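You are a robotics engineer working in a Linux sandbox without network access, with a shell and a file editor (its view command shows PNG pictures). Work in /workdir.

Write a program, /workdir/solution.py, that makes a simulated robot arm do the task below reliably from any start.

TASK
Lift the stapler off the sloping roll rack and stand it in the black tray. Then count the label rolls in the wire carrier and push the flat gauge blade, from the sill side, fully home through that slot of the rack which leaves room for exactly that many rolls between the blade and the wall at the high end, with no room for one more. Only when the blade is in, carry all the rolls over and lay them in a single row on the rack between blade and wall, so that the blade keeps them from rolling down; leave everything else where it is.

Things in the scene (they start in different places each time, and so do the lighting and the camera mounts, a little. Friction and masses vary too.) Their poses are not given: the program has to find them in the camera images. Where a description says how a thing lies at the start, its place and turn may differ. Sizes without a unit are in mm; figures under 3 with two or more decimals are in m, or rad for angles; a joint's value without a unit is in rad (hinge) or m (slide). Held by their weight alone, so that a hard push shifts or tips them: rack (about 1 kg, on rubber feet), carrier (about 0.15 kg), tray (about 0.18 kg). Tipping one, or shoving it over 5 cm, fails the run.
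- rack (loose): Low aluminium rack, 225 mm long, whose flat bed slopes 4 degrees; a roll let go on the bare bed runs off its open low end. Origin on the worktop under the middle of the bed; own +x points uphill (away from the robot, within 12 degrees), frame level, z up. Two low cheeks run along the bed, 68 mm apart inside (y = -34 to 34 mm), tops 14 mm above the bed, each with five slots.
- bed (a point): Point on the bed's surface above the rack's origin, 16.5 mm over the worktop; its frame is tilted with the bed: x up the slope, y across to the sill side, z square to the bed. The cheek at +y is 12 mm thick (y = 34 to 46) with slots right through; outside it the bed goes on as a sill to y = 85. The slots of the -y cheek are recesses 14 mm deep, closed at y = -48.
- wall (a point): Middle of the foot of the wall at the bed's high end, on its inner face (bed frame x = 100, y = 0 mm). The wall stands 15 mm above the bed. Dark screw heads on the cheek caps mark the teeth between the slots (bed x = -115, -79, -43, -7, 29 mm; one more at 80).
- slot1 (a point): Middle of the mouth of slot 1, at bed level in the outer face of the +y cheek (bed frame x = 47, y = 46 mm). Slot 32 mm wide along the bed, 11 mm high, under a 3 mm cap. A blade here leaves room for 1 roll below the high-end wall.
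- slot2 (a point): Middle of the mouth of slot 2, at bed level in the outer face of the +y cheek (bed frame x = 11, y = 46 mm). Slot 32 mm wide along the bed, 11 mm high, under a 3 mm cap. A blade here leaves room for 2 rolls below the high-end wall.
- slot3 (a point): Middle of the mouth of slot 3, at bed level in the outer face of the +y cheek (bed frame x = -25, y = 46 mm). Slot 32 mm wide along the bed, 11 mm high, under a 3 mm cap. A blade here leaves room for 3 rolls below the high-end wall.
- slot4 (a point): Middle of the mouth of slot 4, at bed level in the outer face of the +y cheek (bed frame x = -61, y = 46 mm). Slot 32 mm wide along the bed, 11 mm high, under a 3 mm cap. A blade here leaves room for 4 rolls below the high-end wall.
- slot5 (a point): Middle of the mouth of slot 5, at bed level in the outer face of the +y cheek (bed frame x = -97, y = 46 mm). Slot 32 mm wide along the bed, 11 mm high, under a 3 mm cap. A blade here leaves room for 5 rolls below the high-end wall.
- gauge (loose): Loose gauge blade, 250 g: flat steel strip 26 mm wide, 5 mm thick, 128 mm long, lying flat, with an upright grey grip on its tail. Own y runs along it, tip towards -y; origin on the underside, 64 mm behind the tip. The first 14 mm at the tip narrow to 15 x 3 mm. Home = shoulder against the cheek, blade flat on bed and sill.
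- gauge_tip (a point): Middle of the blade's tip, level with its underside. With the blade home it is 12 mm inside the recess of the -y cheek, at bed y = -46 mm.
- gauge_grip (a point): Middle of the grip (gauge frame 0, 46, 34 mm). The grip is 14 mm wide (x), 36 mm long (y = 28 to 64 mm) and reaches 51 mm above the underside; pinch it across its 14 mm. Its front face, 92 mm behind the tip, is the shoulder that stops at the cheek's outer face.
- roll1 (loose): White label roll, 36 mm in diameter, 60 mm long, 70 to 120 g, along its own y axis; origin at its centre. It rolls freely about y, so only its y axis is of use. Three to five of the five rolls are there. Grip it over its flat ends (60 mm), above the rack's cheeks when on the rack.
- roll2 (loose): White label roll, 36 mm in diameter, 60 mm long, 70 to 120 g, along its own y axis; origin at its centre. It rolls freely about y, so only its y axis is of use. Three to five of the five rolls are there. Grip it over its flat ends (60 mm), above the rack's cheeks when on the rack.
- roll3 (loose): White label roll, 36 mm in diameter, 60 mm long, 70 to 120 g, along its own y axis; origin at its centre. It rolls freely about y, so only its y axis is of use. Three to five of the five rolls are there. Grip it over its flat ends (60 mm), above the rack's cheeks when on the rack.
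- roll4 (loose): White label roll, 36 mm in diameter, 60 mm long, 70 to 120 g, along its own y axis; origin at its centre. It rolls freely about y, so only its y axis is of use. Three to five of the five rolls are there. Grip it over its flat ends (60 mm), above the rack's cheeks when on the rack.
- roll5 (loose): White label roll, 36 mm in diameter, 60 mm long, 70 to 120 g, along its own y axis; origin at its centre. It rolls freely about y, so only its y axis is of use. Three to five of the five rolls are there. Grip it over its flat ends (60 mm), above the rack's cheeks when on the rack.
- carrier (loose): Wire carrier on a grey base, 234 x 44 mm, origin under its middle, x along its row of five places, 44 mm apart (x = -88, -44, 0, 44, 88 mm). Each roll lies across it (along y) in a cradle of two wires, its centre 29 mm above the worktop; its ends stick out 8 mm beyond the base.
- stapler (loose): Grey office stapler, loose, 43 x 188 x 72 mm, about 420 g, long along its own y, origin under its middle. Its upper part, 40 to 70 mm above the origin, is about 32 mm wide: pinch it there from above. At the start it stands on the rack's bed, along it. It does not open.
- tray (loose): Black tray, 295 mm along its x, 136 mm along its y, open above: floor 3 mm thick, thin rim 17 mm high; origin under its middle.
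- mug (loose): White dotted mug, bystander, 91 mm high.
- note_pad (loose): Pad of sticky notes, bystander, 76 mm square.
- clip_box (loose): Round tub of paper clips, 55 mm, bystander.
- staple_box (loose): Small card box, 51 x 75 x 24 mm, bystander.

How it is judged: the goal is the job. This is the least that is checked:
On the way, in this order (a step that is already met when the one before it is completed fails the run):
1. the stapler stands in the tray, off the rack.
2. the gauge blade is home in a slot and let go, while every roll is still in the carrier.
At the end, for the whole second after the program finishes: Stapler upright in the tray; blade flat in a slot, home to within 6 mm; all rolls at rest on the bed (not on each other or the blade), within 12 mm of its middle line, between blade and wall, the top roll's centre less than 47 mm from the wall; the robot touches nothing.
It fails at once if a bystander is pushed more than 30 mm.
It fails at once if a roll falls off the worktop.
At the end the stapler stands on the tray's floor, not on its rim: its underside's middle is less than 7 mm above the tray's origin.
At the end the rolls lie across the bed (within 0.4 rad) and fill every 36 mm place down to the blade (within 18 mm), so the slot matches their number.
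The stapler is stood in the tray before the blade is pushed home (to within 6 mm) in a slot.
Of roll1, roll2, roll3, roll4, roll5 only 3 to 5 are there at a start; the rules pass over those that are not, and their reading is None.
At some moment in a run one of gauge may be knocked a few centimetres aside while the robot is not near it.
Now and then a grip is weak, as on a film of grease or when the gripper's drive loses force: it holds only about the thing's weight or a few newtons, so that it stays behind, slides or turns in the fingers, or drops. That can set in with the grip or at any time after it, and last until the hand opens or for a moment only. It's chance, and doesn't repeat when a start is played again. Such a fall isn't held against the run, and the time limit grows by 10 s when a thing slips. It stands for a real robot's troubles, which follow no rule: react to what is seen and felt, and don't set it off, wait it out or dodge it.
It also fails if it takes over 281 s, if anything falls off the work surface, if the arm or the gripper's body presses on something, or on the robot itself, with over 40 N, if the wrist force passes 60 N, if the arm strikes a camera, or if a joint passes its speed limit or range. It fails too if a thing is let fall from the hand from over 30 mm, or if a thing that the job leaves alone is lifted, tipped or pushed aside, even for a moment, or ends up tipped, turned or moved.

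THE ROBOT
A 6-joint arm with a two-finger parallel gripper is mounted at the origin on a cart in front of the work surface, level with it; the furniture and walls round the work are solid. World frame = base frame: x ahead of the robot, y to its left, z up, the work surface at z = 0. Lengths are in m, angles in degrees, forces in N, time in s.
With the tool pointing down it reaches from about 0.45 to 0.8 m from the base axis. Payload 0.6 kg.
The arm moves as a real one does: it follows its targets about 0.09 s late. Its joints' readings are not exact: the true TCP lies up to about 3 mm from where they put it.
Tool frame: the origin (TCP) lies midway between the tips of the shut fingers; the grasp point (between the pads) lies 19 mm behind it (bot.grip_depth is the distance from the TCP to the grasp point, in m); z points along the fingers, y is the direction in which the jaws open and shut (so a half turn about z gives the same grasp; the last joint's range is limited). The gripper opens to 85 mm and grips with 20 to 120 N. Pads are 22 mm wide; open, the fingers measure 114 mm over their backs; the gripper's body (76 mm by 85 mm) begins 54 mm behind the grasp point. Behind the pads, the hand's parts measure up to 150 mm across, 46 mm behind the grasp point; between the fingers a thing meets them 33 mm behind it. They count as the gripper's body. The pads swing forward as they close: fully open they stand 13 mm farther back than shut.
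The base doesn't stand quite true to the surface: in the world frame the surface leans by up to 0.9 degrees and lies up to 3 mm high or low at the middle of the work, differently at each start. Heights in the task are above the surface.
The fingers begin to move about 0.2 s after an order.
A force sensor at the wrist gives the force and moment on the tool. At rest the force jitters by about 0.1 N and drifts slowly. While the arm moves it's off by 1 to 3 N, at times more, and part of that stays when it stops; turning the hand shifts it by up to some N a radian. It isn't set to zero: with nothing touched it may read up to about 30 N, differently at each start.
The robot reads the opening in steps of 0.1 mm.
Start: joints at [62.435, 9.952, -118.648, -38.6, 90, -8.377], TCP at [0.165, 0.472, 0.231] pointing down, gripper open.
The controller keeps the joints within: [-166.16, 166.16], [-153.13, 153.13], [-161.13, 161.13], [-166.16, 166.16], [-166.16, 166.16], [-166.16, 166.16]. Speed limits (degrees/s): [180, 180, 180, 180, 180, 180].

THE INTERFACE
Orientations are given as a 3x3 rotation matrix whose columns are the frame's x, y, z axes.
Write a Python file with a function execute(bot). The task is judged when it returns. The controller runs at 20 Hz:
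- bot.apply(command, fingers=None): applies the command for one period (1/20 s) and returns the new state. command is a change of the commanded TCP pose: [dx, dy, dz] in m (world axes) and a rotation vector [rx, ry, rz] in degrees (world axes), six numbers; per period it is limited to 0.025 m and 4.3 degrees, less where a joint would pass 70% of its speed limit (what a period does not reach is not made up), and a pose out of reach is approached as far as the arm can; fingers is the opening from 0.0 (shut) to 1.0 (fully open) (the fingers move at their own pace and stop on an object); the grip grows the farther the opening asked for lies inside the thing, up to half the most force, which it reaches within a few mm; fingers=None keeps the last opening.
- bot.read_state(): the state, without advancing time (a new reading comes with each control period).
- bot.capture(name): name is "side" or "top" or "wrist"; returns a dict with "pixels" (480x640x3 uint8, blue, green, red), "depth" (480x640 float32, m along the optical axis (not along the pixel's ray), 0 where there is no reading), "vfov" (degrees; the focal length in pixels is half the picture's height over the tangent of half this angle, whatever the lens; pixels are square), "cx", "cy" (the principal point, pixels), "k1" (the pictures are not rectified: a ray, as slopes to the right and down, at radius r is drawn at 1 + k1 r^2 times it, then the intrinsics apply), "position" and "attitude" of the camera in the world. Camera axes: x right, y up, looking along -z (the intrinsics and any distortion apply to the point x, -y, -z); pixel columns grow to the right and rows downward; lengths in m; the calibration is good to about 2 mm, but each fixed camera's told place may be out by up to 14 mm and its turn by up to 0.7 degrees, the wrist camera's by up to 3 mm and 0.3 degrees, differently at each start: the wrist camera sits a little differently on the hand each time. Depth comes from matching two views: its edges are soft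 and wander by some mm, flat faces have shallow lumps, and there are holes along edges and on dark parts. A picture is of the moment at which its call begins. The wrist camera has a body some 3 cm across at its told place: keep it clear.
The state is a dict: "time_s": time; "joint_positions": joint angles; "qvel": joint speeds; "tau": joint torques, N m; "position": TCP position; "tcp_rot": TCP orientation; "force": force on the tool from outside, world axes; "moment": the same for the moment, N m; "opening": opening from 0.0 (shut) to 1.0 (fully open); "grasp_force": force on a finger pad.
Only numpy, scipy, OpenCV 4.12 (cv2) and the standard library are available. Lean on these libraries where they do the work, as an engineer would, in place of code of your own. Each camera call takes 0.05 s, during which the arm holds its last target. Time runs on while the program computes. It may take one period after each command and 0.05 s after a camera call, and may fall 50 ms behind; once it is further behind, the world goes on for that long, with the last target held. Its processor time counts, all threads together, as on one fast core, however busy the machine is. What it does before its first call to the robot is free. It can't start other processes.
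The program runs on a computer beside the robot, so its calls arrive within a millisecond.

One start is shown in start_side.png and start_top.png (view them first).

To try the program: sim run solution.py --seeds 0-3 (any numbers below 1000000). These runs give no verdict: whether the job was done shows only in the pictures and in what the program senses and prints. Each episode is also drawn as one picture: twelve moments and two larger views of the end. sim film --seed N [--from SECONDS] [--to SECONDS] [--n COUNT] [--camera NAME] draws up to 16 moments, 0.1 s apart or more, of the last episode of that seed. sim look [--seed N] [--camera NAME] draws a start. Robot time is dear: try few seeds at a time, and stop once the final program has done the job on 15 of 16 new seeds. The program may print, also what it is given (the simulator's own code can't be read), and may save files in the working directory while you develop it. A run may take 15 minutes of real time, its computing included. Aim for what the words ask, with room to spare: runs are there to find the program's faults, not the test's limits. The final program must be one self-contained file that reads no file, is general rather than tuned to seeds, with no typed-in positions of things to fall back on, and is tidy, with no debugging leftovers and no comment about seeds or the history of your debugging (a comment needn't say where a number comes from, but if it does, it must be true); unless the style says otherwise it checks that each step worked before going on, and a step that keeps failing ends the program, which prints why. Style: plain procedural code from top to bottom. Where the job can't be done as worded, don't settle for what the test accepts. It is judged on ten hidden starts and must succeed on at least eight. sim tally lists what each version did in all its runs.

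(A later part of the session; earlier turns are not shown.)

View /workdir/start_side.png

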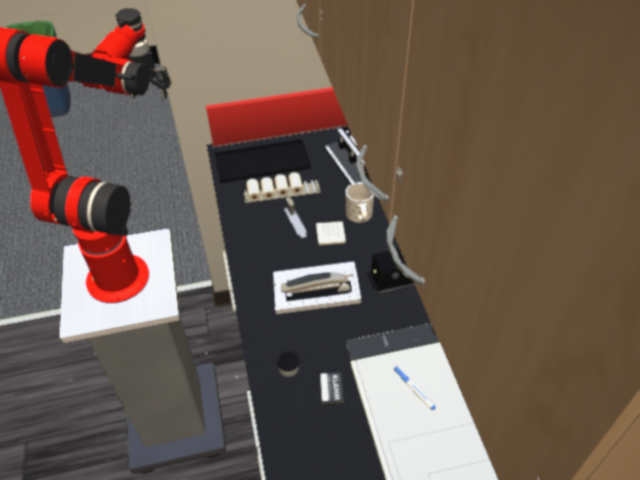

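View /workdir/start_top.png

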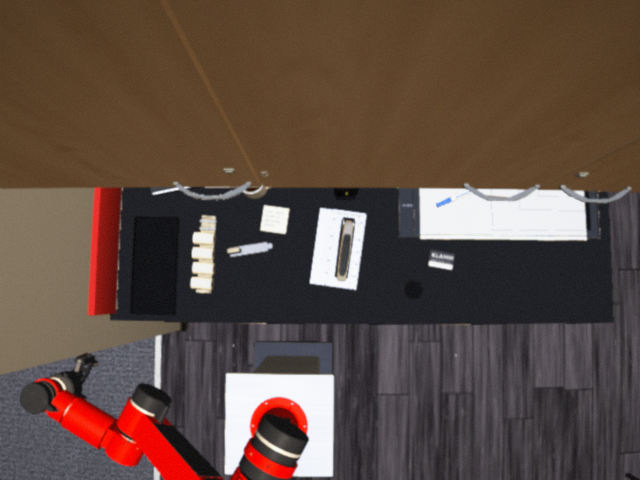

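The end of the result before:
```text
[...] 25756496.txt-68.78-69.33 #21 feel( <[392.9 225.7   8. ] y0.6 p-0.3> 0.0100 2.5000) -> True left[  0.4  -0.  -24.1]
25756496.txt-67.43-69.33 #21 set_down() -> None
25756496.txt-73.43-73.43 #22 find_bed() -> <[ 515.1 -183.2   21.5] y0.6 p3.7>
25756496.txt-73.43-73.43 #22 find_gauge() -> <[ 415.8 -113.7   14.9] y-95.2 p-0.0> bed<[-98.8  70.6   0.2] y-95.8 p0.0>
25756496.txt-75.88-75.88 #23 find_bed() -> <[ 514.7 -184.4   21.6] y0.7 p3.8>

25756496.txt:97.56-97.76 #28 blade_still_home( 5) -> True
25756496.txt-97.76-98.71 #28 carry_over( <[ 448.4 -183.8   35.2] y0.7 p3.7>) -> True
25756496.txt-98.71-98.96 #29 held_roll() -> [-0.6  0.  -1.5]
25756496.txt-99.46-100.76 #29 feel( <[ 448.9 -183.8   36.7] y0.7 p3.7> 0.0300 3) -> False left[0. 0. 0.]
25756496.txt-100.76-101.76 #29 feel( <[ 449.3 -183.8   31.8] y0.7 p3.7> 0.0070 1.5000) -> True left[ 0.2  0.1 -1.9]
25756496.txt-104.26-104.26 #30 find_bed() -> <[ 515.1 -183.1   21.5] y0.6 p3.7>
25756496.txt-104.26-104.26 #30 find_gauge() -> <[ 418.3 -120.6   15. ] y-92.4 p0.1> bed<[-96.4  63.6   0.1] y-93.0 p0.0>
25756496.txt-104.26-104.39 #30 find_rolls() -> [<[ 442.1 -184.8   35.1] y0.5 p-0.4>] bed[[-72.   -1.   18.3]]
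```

```bash
cd /workdir; python3 - <<'E'
from lib import *
import solution as S
for t,ii,n in (('25691605',(19,26),3),('25742375',(19,26),5),('25742988',(19,26),5),('25756496',(21,28),5)):
    d=load(t)
    for i in ii:
        b=replay(S,d,i); P=S.photograph(b)[1].reshape(-1,3); x,y,z=S.local(np.linalg.inv(S.tool_pose(b))@S.scene['bed'],P).T
        g=(abs(x-S.slot_x(n))<.012)&(abs(y-.09)<.05)&(abs(z-.051)<.003); print(t,i,g.sum(),(np.percentile(y[g],[5,50,95])*1000).round(1) if g.any() else '')
E
sed -n '/blade_still/,/reseat/p' data/r_25742988.txt | cut -c1-170 | head -24; python3 slips.py
```

```text
25691605 19 1875 [55.3 71.  85.7]
25691605 26 1906 [51.6 67.2 82.5]
25742375 19 1994 [56.3 71.9 87. ]
25742375 26 1954 [52.1 67.7 82.8]
25742988 19 881 [ 99.3 111.3 128.6]
25742988 26 1805 [51.4 66.3 81.3]
25756496 21 1869 [57.6 73.4 88.4]
25756496 28 1896 [51.9 67.1 82.5]
57.22-57.42 #19 blade_still_home( 5) -> False
57.42-58.87 #19 carry_over( <[399.8 169.7  24.6] y6.0 p0.4>) -> True
59.67-61.02 #19 feel( <[399.8 169.7   8. ] y6.0 p0.4> 0.0200 2.5000) -> True left[  0.5   0.1 -17.5]
61.02-61.57 #19 feel( <[400.2 169.8   8. ] y6.0 p0.4> 0.0100 2.5000) -> True left[  0.7   0.  -17.6]
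59.67-61.57 #19 set_down() -> None
65.87-65.87 #20 find_bed() -> <[ 499.8 -266.6   15.5] y-0.6 p4.2>
65.87-65.87 #20 find_gauge() -> None
68.32-68.32 #21 find_bed() -> <[ 501.  -265.7   15.4] y-0.7 p4.4>
68.32-68.37 #21 find_gauge() -> <[ 389.1 -150.7    6.8] y-81.3 p0.0> bed<[-113.5  113.6    0.2] y-80.6 p-0.8>
69.82-69.82 #22 find_gauge() -> <[ 388.5 -151.3    6.8] y-79.9 p0.0> bed<[-114.1  113.     0.2] y-79.3 p-0.9>
70.82-72.42 #22 feel( <[ 388.7 -153.3   23.8] y-79.9 p0.0> 0.0400 6) -> False left[0. 0. 0.]
69.82-72.97 #22 grasp( <[ 388.7 -153.3   23.8] y-79.9 p0.0> 0.0140 0.0240) -> True open 13.1 f 60
72.97-75.42 #22 feel( <[ 404.2 -153.4   26.3] y-90.7 p0.1> 0.0080 8) -> False left[0. 0. 0.]
75.42-77.17 #22 feel( <[ 403.6 -197.5   26.4] y-90.7 p0.1> 0.0350 5) -> False left[0. 0. 0.]
77.17-78.62 #22 feel( <[ 403.5 -206.5   26.4] y-90.7 p0.1> 0.0050 1.5000) -> True left[-5.2 -0.1  0.2]
78.62-79.27 #22 feel( <[ 403.8 -201.3   24.2] y-90.7 p0.1> 0.0050 1.5000) -> True left[ 0.4  0.1 -1.6]
75.42-79.27 #22 push_home( <[ 403.6 -202.5   26.4] y-90.7 p0.1>) -> True
69.82-79.27 #22 reseat_gauge( <[ 388.5 -151.3    6.8] y-79.9 p0.0> 5) -> True
93.29-93.49 #26 blade_still_home( 5) -> True
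93.49-94.44 #26 carry_over( <[ 432.3 -265.8   28.6] y-0.6 p4.2>) -> True
94.44-94.69 #27 held_roll() -> [-0.4  0.  -1.1]
95.19-96.49 #27 feel( <[ 432.5 -265.8   30.5] y-0.6 p4.2> 0.0300 3) -> False left[0. 0. 0.]
96.49-97.59 #27 feel( <[ 432.9 -265.9   25.5] y-0.6 p4.2> 0.0070 1.5000) -> True left[ 0.1  0.1 -1.2]
100.14-100.14 #28 find_bed() -> <[ 499.9 -266.6   15.5] y-0.6 p4.3>
25691605 15.0-20.4 o 31.1..31.1 g 59..60 | 33.0-42.0 o 13.1..13.1 g 61..62 | 53.0-58.5 o 57.8..57.8 g 64..65 | 68.8-72.4 o 13.1..13.1 g 61..61 | 83.1-88.9 o 57.8..57.8 g 64..64 | 97.2-102.7 o 57.8..57.8 g 64..64 | 111.7-117.9 o 58.6..59.1 g 21..34
25742375 15.0-20.6 o 31.2..31.2 g 59..60 | 34.0-42.7 o 13.2..13.2 g 61..61 | 54.9-61.2 o 58.1..58.1 g 64..65 | 72.5-76.0 o 13.2..13.2 g 60..60 | 88.0-94.3 o 58.1..58.1 g 64..65 | 103.4-108.9 o 58.1..58.1 g 64..65 | 117.9-123.4 o 58.1..58.1 g 64..65 | 132.4-138.0 o 58.1..58.1 g 64..64 | 148.2-154.8 o 58.1..58.1 g 64..64
25742988 14.8-20.5 o 31.1..31.1 g 59..60 | 34.3-43.2 o 13.1..13.1 g 61..62 | 55.2-61.6 o 57.8..57.8 g 64..66 | 73.0-79.3 o 13.1..13.1 g 60..60 | 91.2-97.6 o 57.8..57.8 g 64..64 | 106.8-112.5 o 59.0..59.3 g 15..26 | 121.6-127.3 o 57.8..57.8 g 64..64 | 136.3-142.0 o 57.8..57.8 g 64..64 | 151.2-157.0 o 57.8..57.8 g 64..64
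25756496 15.0-20.4 o 31.2..31.2 g 59..59 | 33.7-34.2 o 1.3..13.8 g 0..62 | 42.6-51.2 o 13.1..13.1 g 60..61 | 63.1-69.3 o 57.8..57.8 g 64..66 | 80.4-83.8 o 13.1..13.1 g 60..60 | 95.6-101.8 o 57.8..57.8 g 64..65 | 110.6-116.1 o 57.8..57.8 g 64..64 | 125.1-130.6 o 57.8..57.8 g 64..64 | 139.4-144.9 o 57.8..57.8 g 64..64 | 153.7-159.3 o 57.8..57.8 g 64..64
```

```bash
cd /workdir; python3 - <<'E'
from ed import *
rep('''    return grip.sum() > 100 and np.median(y[grip]) < HOME_Y + 0.005''','''    return grip.sum() > 100 and np.percentile(y[grip], 95) < HOME_Y + GRIP_LENGTH / 2 + 0.006''')
rep("GRIP_HEIGHT = 0.051\n","GRIP_WIDTH = 0.014\nGRIP_LENGTH = 0.036\nGRIP_HEIGHT = 0.051\n")
rep("GAUGE_GRIP, 0.014, 0.024)","GAUGE_GRIP, GRIP_WIDTH, 0.024)",2)
rep('''            if abs(length - 0.036) > 0.006 or abs(width - 0.014) > 0.004 or top < level + 0.002:''','''            if (abs(length - GRIP_LENGTH) > 0.006 or abs(width - GRIP_WIDTH) > 0.004
                    or top < level + 0.002):''')
block('    x, y, z = local(scene["bed"], gauge[:3, 3])\n    if abs(x - slot_x(count)) > 0.025','        gauge = slot_pose(count, short, 0)','''    x, y, _ = local(scene["bed"], gauge[:3, 3])
    tip_x, tip_y, _ = local(scene["bed"], gauge_tip(gauge))
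    if abs(np.interp(CHEEK_Y, (tip_y, y), (tip_x, x)) - slot_x(count)) > 0.02:
        raise Failure("the blade is in the wrong slot")
    short = y - HOME_Y
    if short < 0.012:                       # this deep, the slot keeps it straight and flat
''')
save()
E
awk 'length>100' solution.py; sim run solution.py --seeds 200-207 | grep -v "drawn\|printed"; python3 ends.py 200 201 202 203; cp a.png b.png; python3 ends.py 204 205 206 207
```

View /workdir/b.png

View /workdir/a.png

```text
seed 200: ran (108.42 s, 3.48 s of it while the program computed)
  peaks (forces smoothed over 0.04 s; joint_speed as a share of its limit): {'wrist_N': 6.03, 'joint_speed': 0.41}
    The stapler stands in the tray.
    The blade did not go home; looking for it again.
    The blade is home in slot 3.
    All rolls lie between blade and wall.
seed 201: ran (141.92 s, 6.17 s of it while the program computed)
  peaks (forces smoothed over 0.04 s; joint_speed as a share of its limit): {'wrist_N': 6.56, 'joint_speed': 0.41}
    The stapler stands in the tray.
    The blade is home in slot 5.
    The blade does not look home; checking it.
    All rolls lie between blade and wall.
seed 202: ran (97.04 s, 3.69 s of it while the program computed)
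  peaks (forces smoothed over 0.04 s; joint_speed as a share of its limit): {'wrist_N': 5.36, 'joint_speed': 0.41}
    The stapler stands in the tray.
    The blade is home in slot 3.
    All rolls lie between blade and wall.
seed 203: ran (117.5 s, 4.65 s of it while the program computed)
  peaks (forces smoothed over 0.04 s; joint_speed as a share of its limit): {'wrist_N': 6.57, 'joint_speed': 0.41}
    The stapler stands in the tray.
    The blade is home in slot 4.
    All rolls lie between blade and wall.
seed 204: ran (162.03 s, 5.48 s of it while the program computed)
  peaks (forces smoothed over 0.04 s; joint_speed as a share of its limit): {'wrist_N': 11.7, 'joint_speed': 0.41}
    The stapler stands in the tray.
    The blade did not go home; looking for it again.
    The blade is home in slot 4.
    The blade is not in; taking the roll back.
    The roll is not on the bed yet; looking for it again.
    The blade does not look home; checking it.
    All rolls lie between blade and wall.
seed 205: ran (142.39 s, 5.04 s of it while the program computed)
  peaks (forces smoothed over 0.04 s; joint_speed as a share of its limit): {'wrist_N': 10.9, 'joint_speed': 0.41}
    The stapler stands in the tray.
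    The blade is home in slot 4.
    The blade is not in; taking the roll back.
    The roll is not on the bed yet; looking for it again.
    The blade does not look home; checking it.
    All rolls lie between blade and wall.
seed 206: ran (125.1 s, 5.55 s of it while the program computed)
  peaks (forces smoothed over 0.04 s; joint_speed as a share of its limit): {'wrist_N': 6.04, 'joint_speed': 0.41}
    The stapler stands in the tray.
    The blade is home in slot 5.
    All rolls lie between blade and wall.
seed 207: ran (121.78 s, 5.98 s of it while the program computed)
  peaks (forces smoothed over 0.04 s; joint_speed as a share of its limit): {'wrist_N': 5.8, 'joint_speed': 0.41}
    The stapler stands in the tray.
    The blade is home in slot 5.
    All rolls lie between blade and wall.
8 run
```

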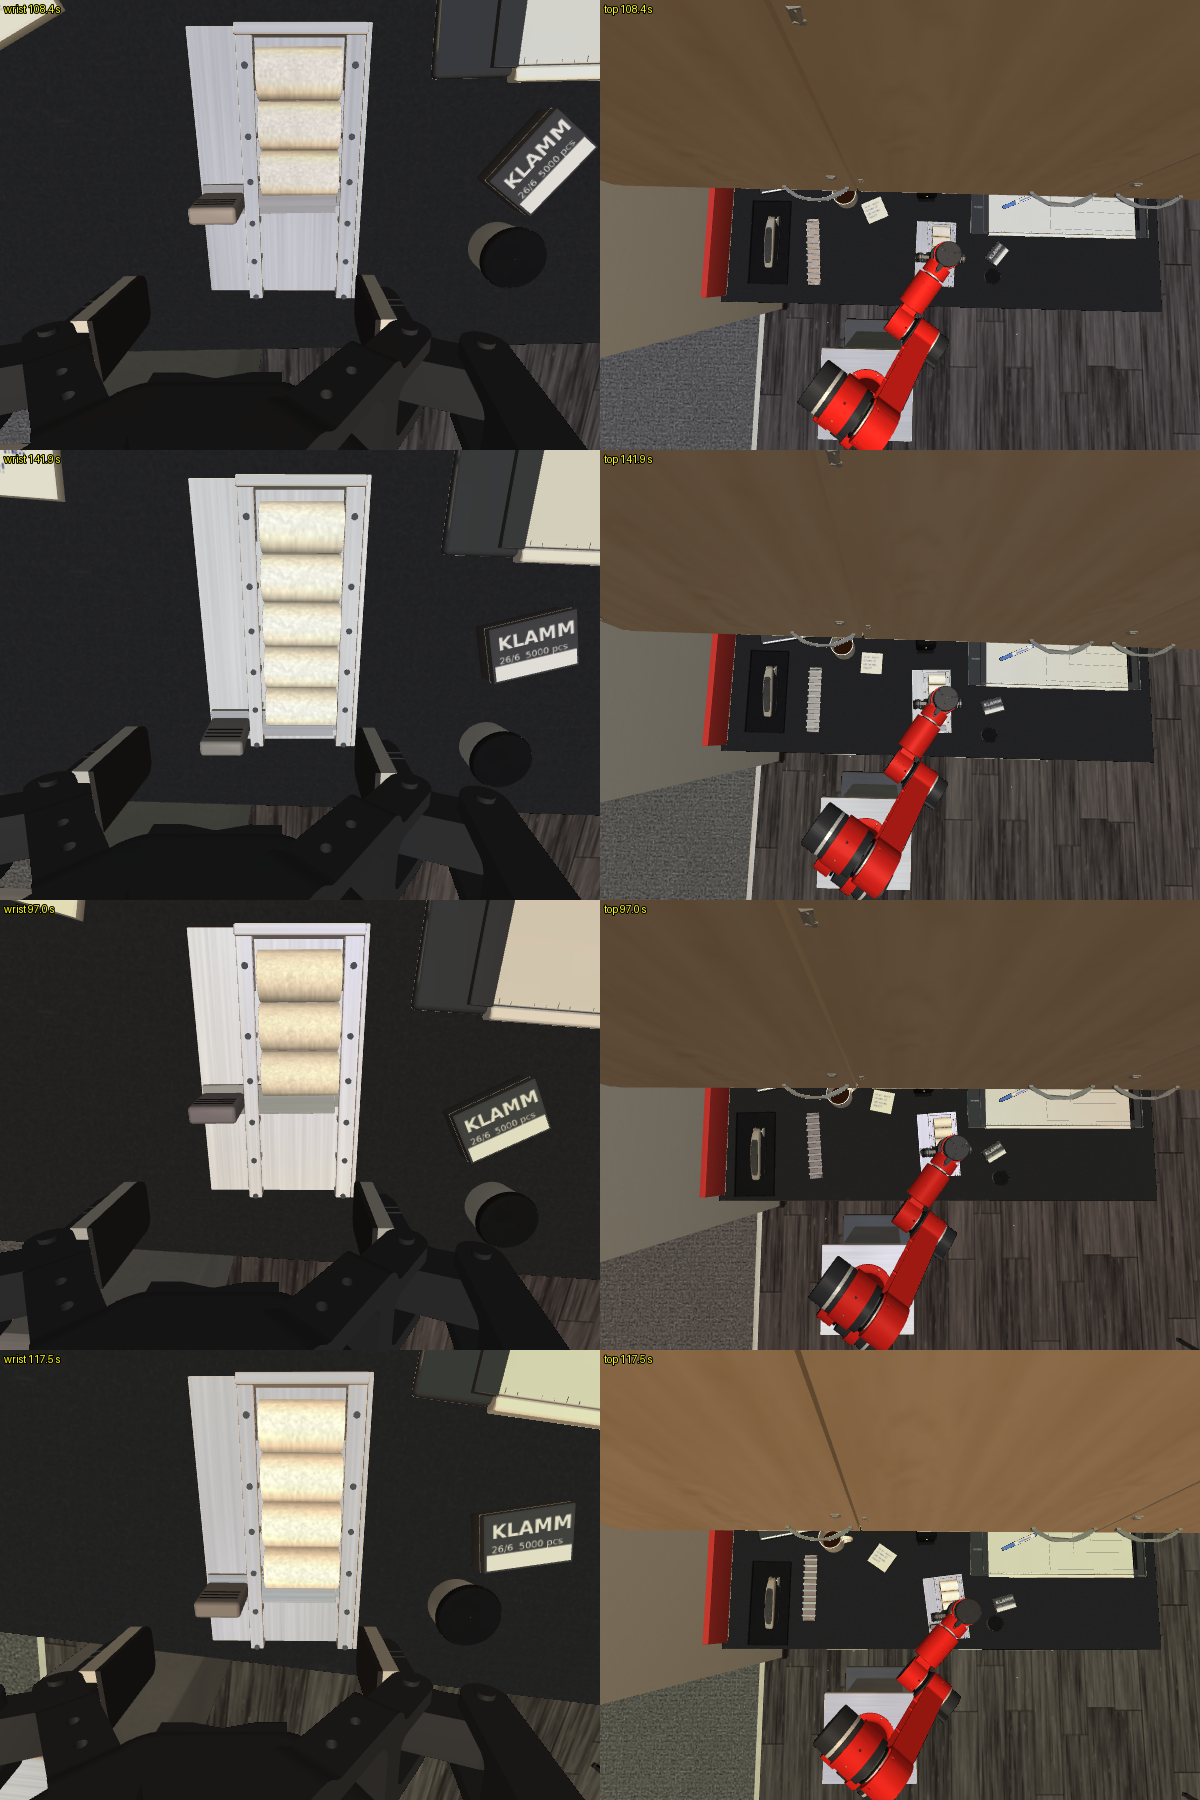

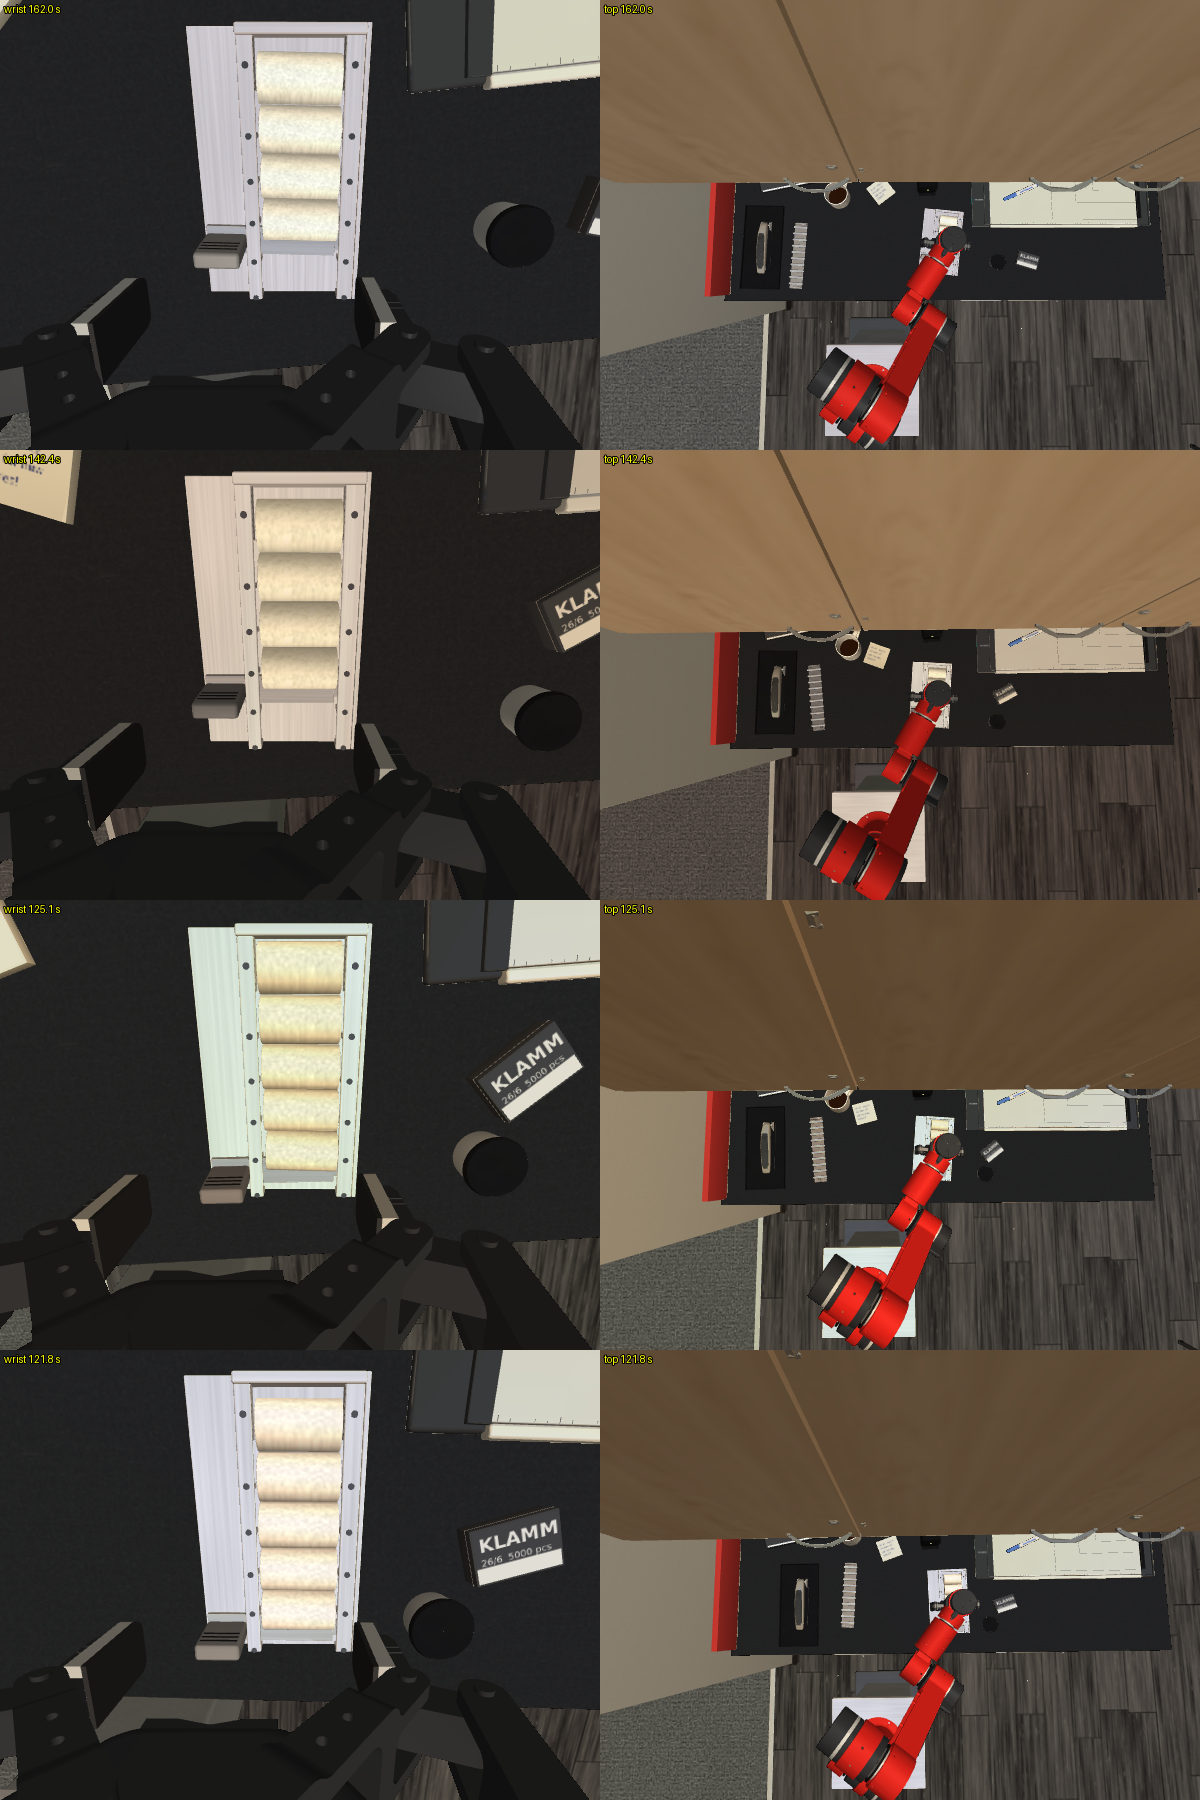

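```bash
cd /workdir; sim run solution.py --seeds 208-215 | grep -v "drawn\|printed"; python3 ends.py 208 209 210 211; cp a.png b.png; python3 ends.py 212 213 214 215; sim tally | tail -5
```

View /workdir/b.png

View /workdir/a.png

```text
seed 208: ran (126.87 s, 6.12 s of it while the program computed)
  peaks (forces smoothed over 0.04 s; joint_speed as a share of its limit): {'wrist_N': 6.63, 'joint_speed': 0.41}
    The stapler stands in the tray.
    The blade is home in slot 5.
    All rolls lie between blade and wall.
seed 209: ran (91.22 s, 3.47 s of it while the program computed)
  peaks (forces smoothed over 0.04 s; joint_speed as a share of its limit): {'wrist_N': 6.35, 'joint_speed': 0.41}
    The stapler stands in the tray.
    The blade is home in slot 3.
    All rolls lie between blade and wall.
seed 210: ran (98.74 s, 2.74 s of it while the program computed)
  peaks (forces smoothed over 0.04 s; joint_speed as a share of its limit): {'wrist_N': 5.96, 'joint_speed': 0.41}
    The stapler stands in the tray.
    The blade is home in slot 3.
    All rolls lie between blade and wall.
seed 211: ran (112.51 s, 3.61 s of it while the program computed)
  peaks (forces smoothed over 0.04 s; joint_speed as a share of its limit): {'wrist_N': 5.11, 'joint_speed': 0.41}
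    The stapler stands in the tray.
    The blade did not go home; looking for it again.
    The blade is home in slot 3.
    All rolls lie between blade and wall.
seed 212: ran (109.67 s, 5.38 s of it while the program computed)
  peaks (forces smoothed over 0.04 s; joint_speed as a share of its limit): {'wrist_N': 5.87, 'joint_speed': 0.41}
    The stapler stands in the tray.
    The blade is home in slot 4.
    All rolls lie between blade and wall.
seed 213: ran (111.76 s, 5.16 s of it while the program computed)
  peaks (forces smoothed over 0.04 s; joint_speed as a share of its limit): {'wrist_N': 6.48, 'joint_speed': 0.41}
    The stapler stands in the tray.
    The blade is home in slot 4.
    All rolls lie between blade and wall.
seed 214: ran (92.02 s, 3.12 s of it while the program computed)
  peaks (forces smoothed over 0.04 s; joint_speed as a share of its limit): {'wrist_N': 5.58, 'joint_speed': 0.41}
    The stapler stands in the tray.
    The blade is home in slot 3.
    All rolls lie between blade and wall.
seed 215: ran (93.3 s, 3.35 s of it while the program computed)
  peaks (forces smoothed over 0.04 s; joint_speed as a share of its limit): {'wrist_N': 4.98, 'joint_speed': 0.41}
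    The stapler stands in the tray.
    The blade is home in slot 3.
    All rolls lie between blade and wall.
8 run
version 10, devi.py: 4 runs, on seeds 13-16; peak wrist force 7 N, highest fall 64 mm, largest shift of a thing to be left alone 0 mm
version 11, devi.py: 2 runs, on seeds 17-18; peak wrist force 10 N, highest fall 4 mm, largest shift of a thing to be left alone 0 mm
version 12, solution.py: 8 runs, on seeds 100-107; peak wrist force 7 N, highest fall 0 mm, largest shift of a thing to be left alone 4 mm
version 13, dev.py: 4 runs, on seeds 102-105; peak wrist force 12 N, highest fall 0 mm, largest shift of a thing to be left alone 0 mm
version 14, solution.py as it stands: 16 runs, on seeds 200-215; peak wrist force 12 N, highest fall 1 mm, largest shift of a thing to be left alone 0 mm
```

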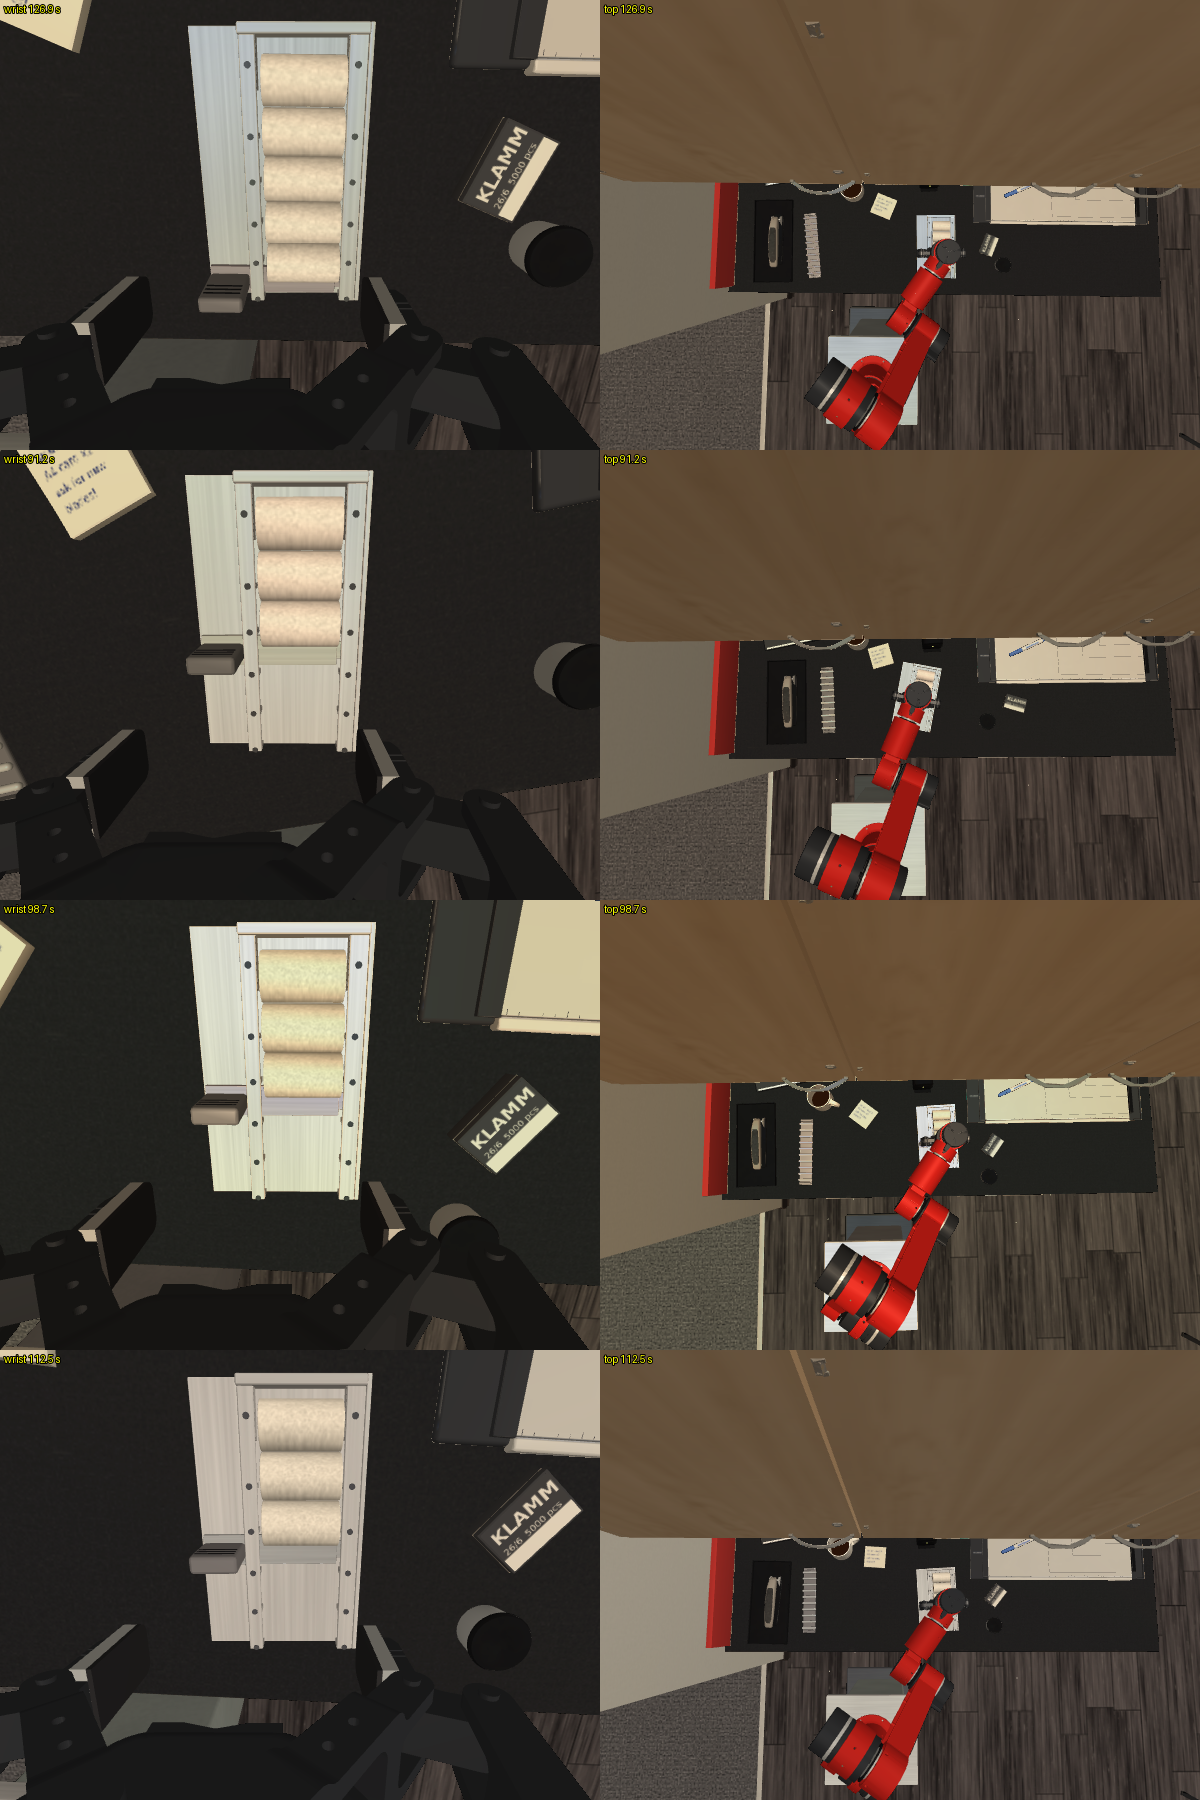

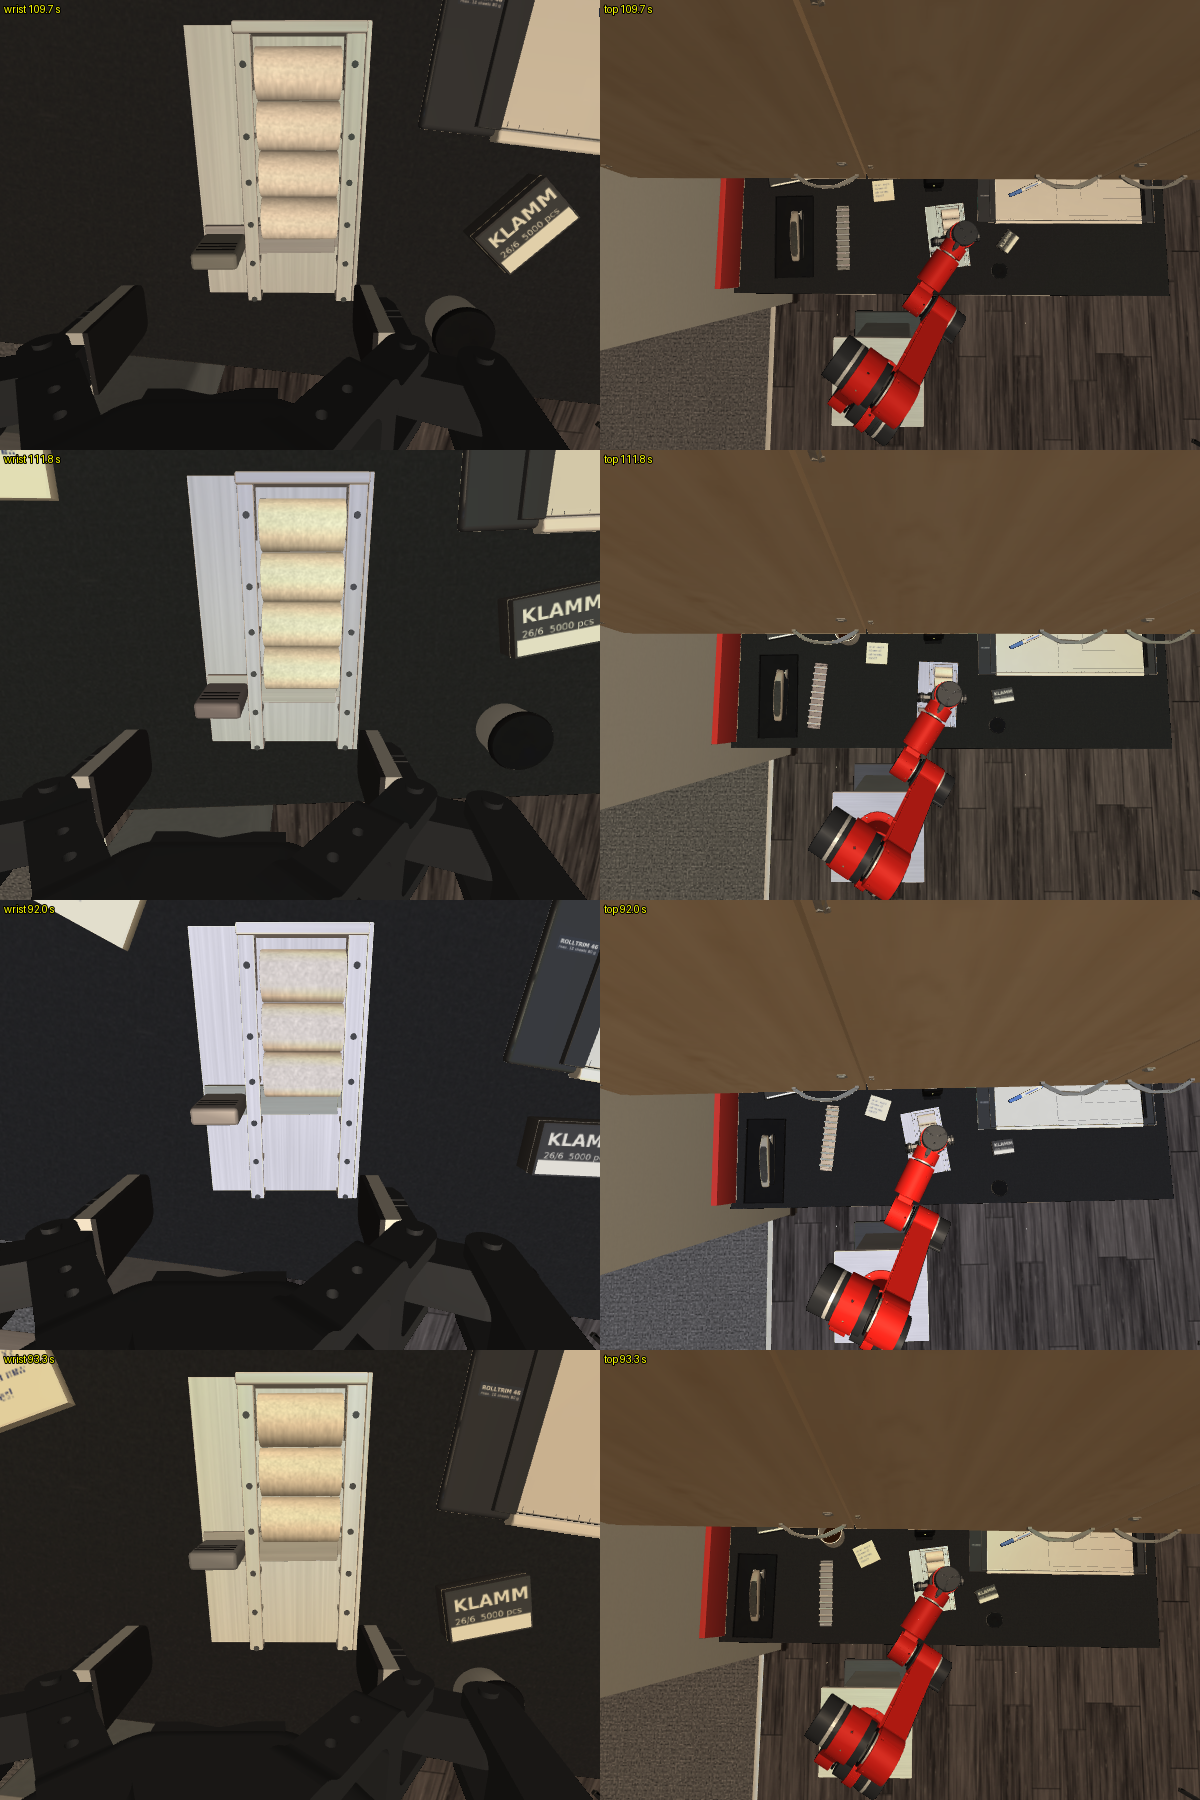

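```bash
cd /workdir; for s in 100 101 106 107; do f=$(sim film --seed $s --from 0 --to 300 --n 2 --camera top | awk '{print $2}'); cp $f f_$s.png; done; python3 - <<'E'
import cv2,numpy as np
o=[]
for s in (100,101,106,107):
    a=cv2.imread('f_%d.png'%s); print(a.shape)
    w=a.shape[0]*4//3; A,B=a[:,:w],a[:,w:2*w]; h=a.shape[0]
    sl=np.s_[int(h*.33):int(h*.72),int(w*.15):int(w*.8)]
    o.append(np.hstack([cv2.resize(x[sl],(640,288),interpolation=cv2.INTER_CUBIC) for x in (A,cv2.convertScaleAbs(cv2.absdiff(A,B),alpha=3))]))
cv2.imwrite('a.png',np.vstack(o))
E
```

View /workdir/a.png

```text
(450, 1200, 3)
(450, 1200, 3)
(450, 1200, 3)
(450, 1200, 3)
```

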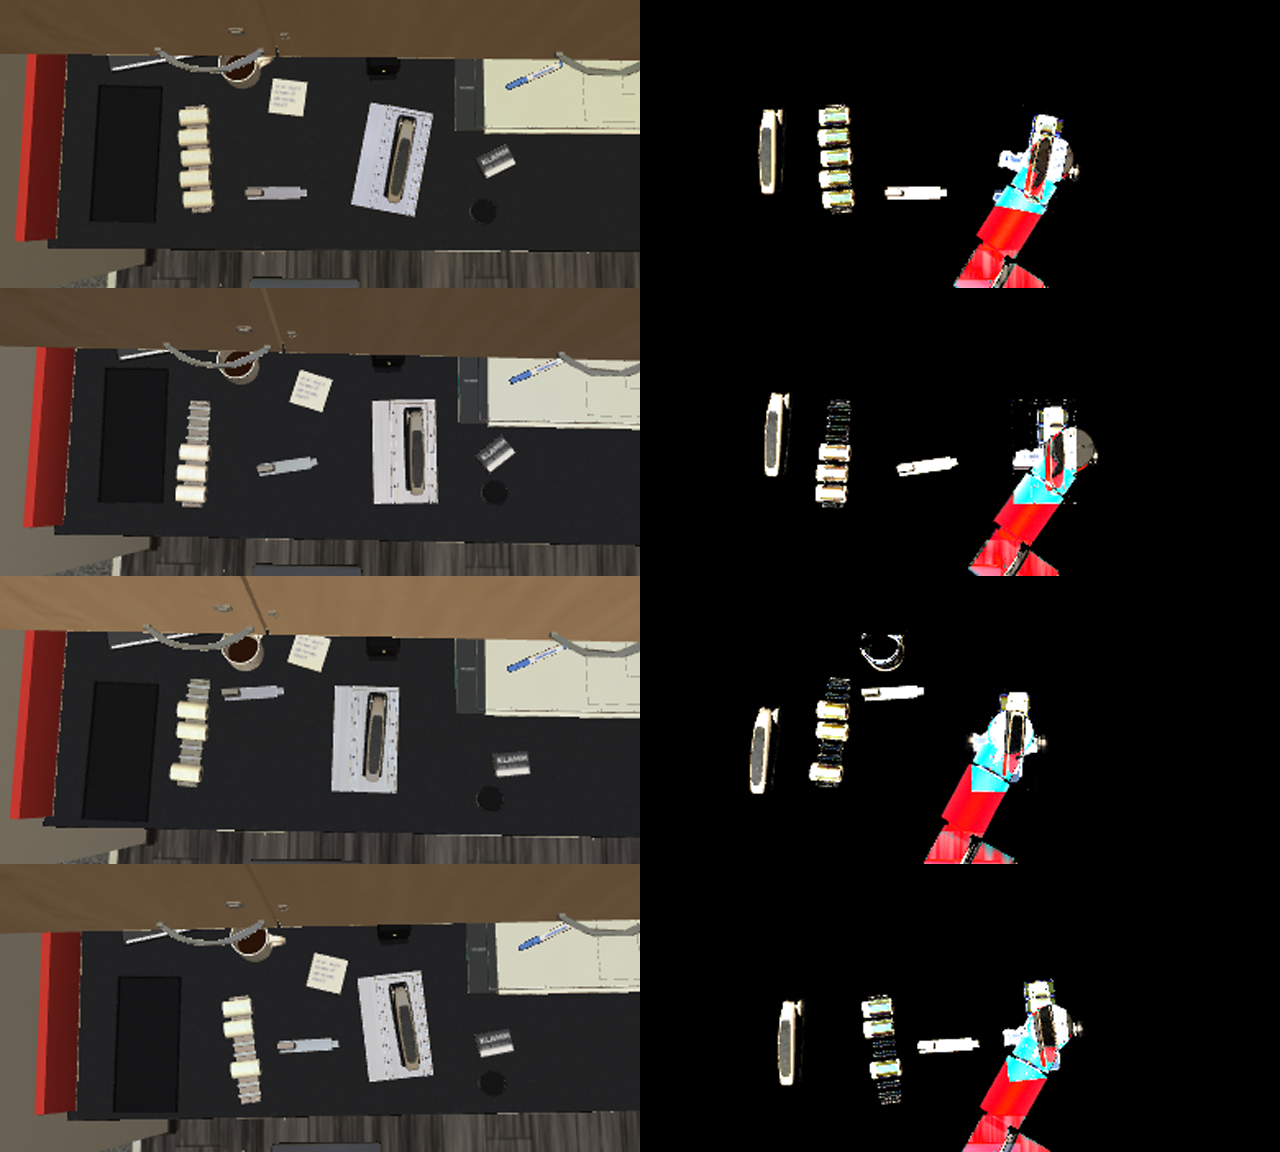

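```bash
cd /workdir; cp $(sim film --seed 106 --from 28 --to 35.5 --n 16 --camera wrist | awk '{print $2}') b.png; cp $(sim film --seed 106 --from 28 --to 35.5 --n 16 --camera side | awk '{print $2}') c.png; python3 - <<'E'
from lib import *
import solution as S
np.set_printoptions(suppress=True,precision=0,linewidth=170)
d=pickle.load(open(sorted(glob.glob('data/s_*'))[0],'rb'))
for n in ('rack90','f7','f2','f0'):
    c=d[n];s=c['s'];T=(cloud(c)-s['position'])@s['tcp_rot']*1000
    T=T[(T[...,2]<0)&(abs(T[...,0])<45)]
    print(n,[(z,np.percentile(abs(T[m][:,1]),99.7).round(),np.percentile(T[m][:,0],99).round()) for z in range(-20,-100,-10) if (m:=(abs(T[:,2]-z)<5)&(T[:,0]>0)).sum()>30])
E
```

View /workdir/b.png

View /workdir/c.png

```text
rack90 [(-20, np.float64(59.0), np.float64(10.0)), (-30, np.float64(60.0), np.float64(10.0)), (-40, np.float64(63.0), np.float64(10.0)), (-50, np.float64(77.0), np.float64(11.0)), (-60, np.float64(80.0), np.float64(13.0)), (-70, np.float64(77.0), np.float64(16.0)), (-80, np.float64(74.0), np.float64(16.0)), (-90, np.float64(72.0), np.float64(18.0))]
f7 [(-20, np.float64(47.0), np.float64(10.0)), (-30, np.float64(45.0), np.float64(10.0)), (-40, np.float64(72.0), np.float64(10.0)), (-50, np.float64(68.0), np.float64(12.0)), (-60, np.float64(66.0), np.float64(12.0)), (-70, np.float64(69.0), np.float64(16.0)), (-80, np.float64(66.0), np.float64(16.0)), (-90, np.float64(67.0), np.float64(18.0))]
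f2 [(-20, np.float64(23.0), np.float64(10.0)), (-30, np.float64(43.0), np.float64(10.0)), (-40, np.float64(50.0), np.float64(12.0)), (-50, np.float64(51.0), np.float64(12.0)), (-60, np.float64(58.0), np.float64(14.0)), (-70, np.float64(58.0), np.float64(16.0)), (-80, np.float64(62.0), np.float64(16.0)), (-90, np.float64(64.0), np.float64(19.0))]
f0 [(-20, np.float64(15.0), np.float64(10.0)), (-30, np.float64(35.0), np.float64(10.0)), (-40, np.float64(44.0), np.float64(12.0)), (-50, np.float64(47.0), np.float64(12.0)), (-60, np.float64(54.0), np.float64(14.0)), (-70, np.float64(56.0), np.float64(16.0)), (-80, np.float64(61.0), np.float64(16.0)), (-90, np.float64(62.0), np.float64(18.0))]
```

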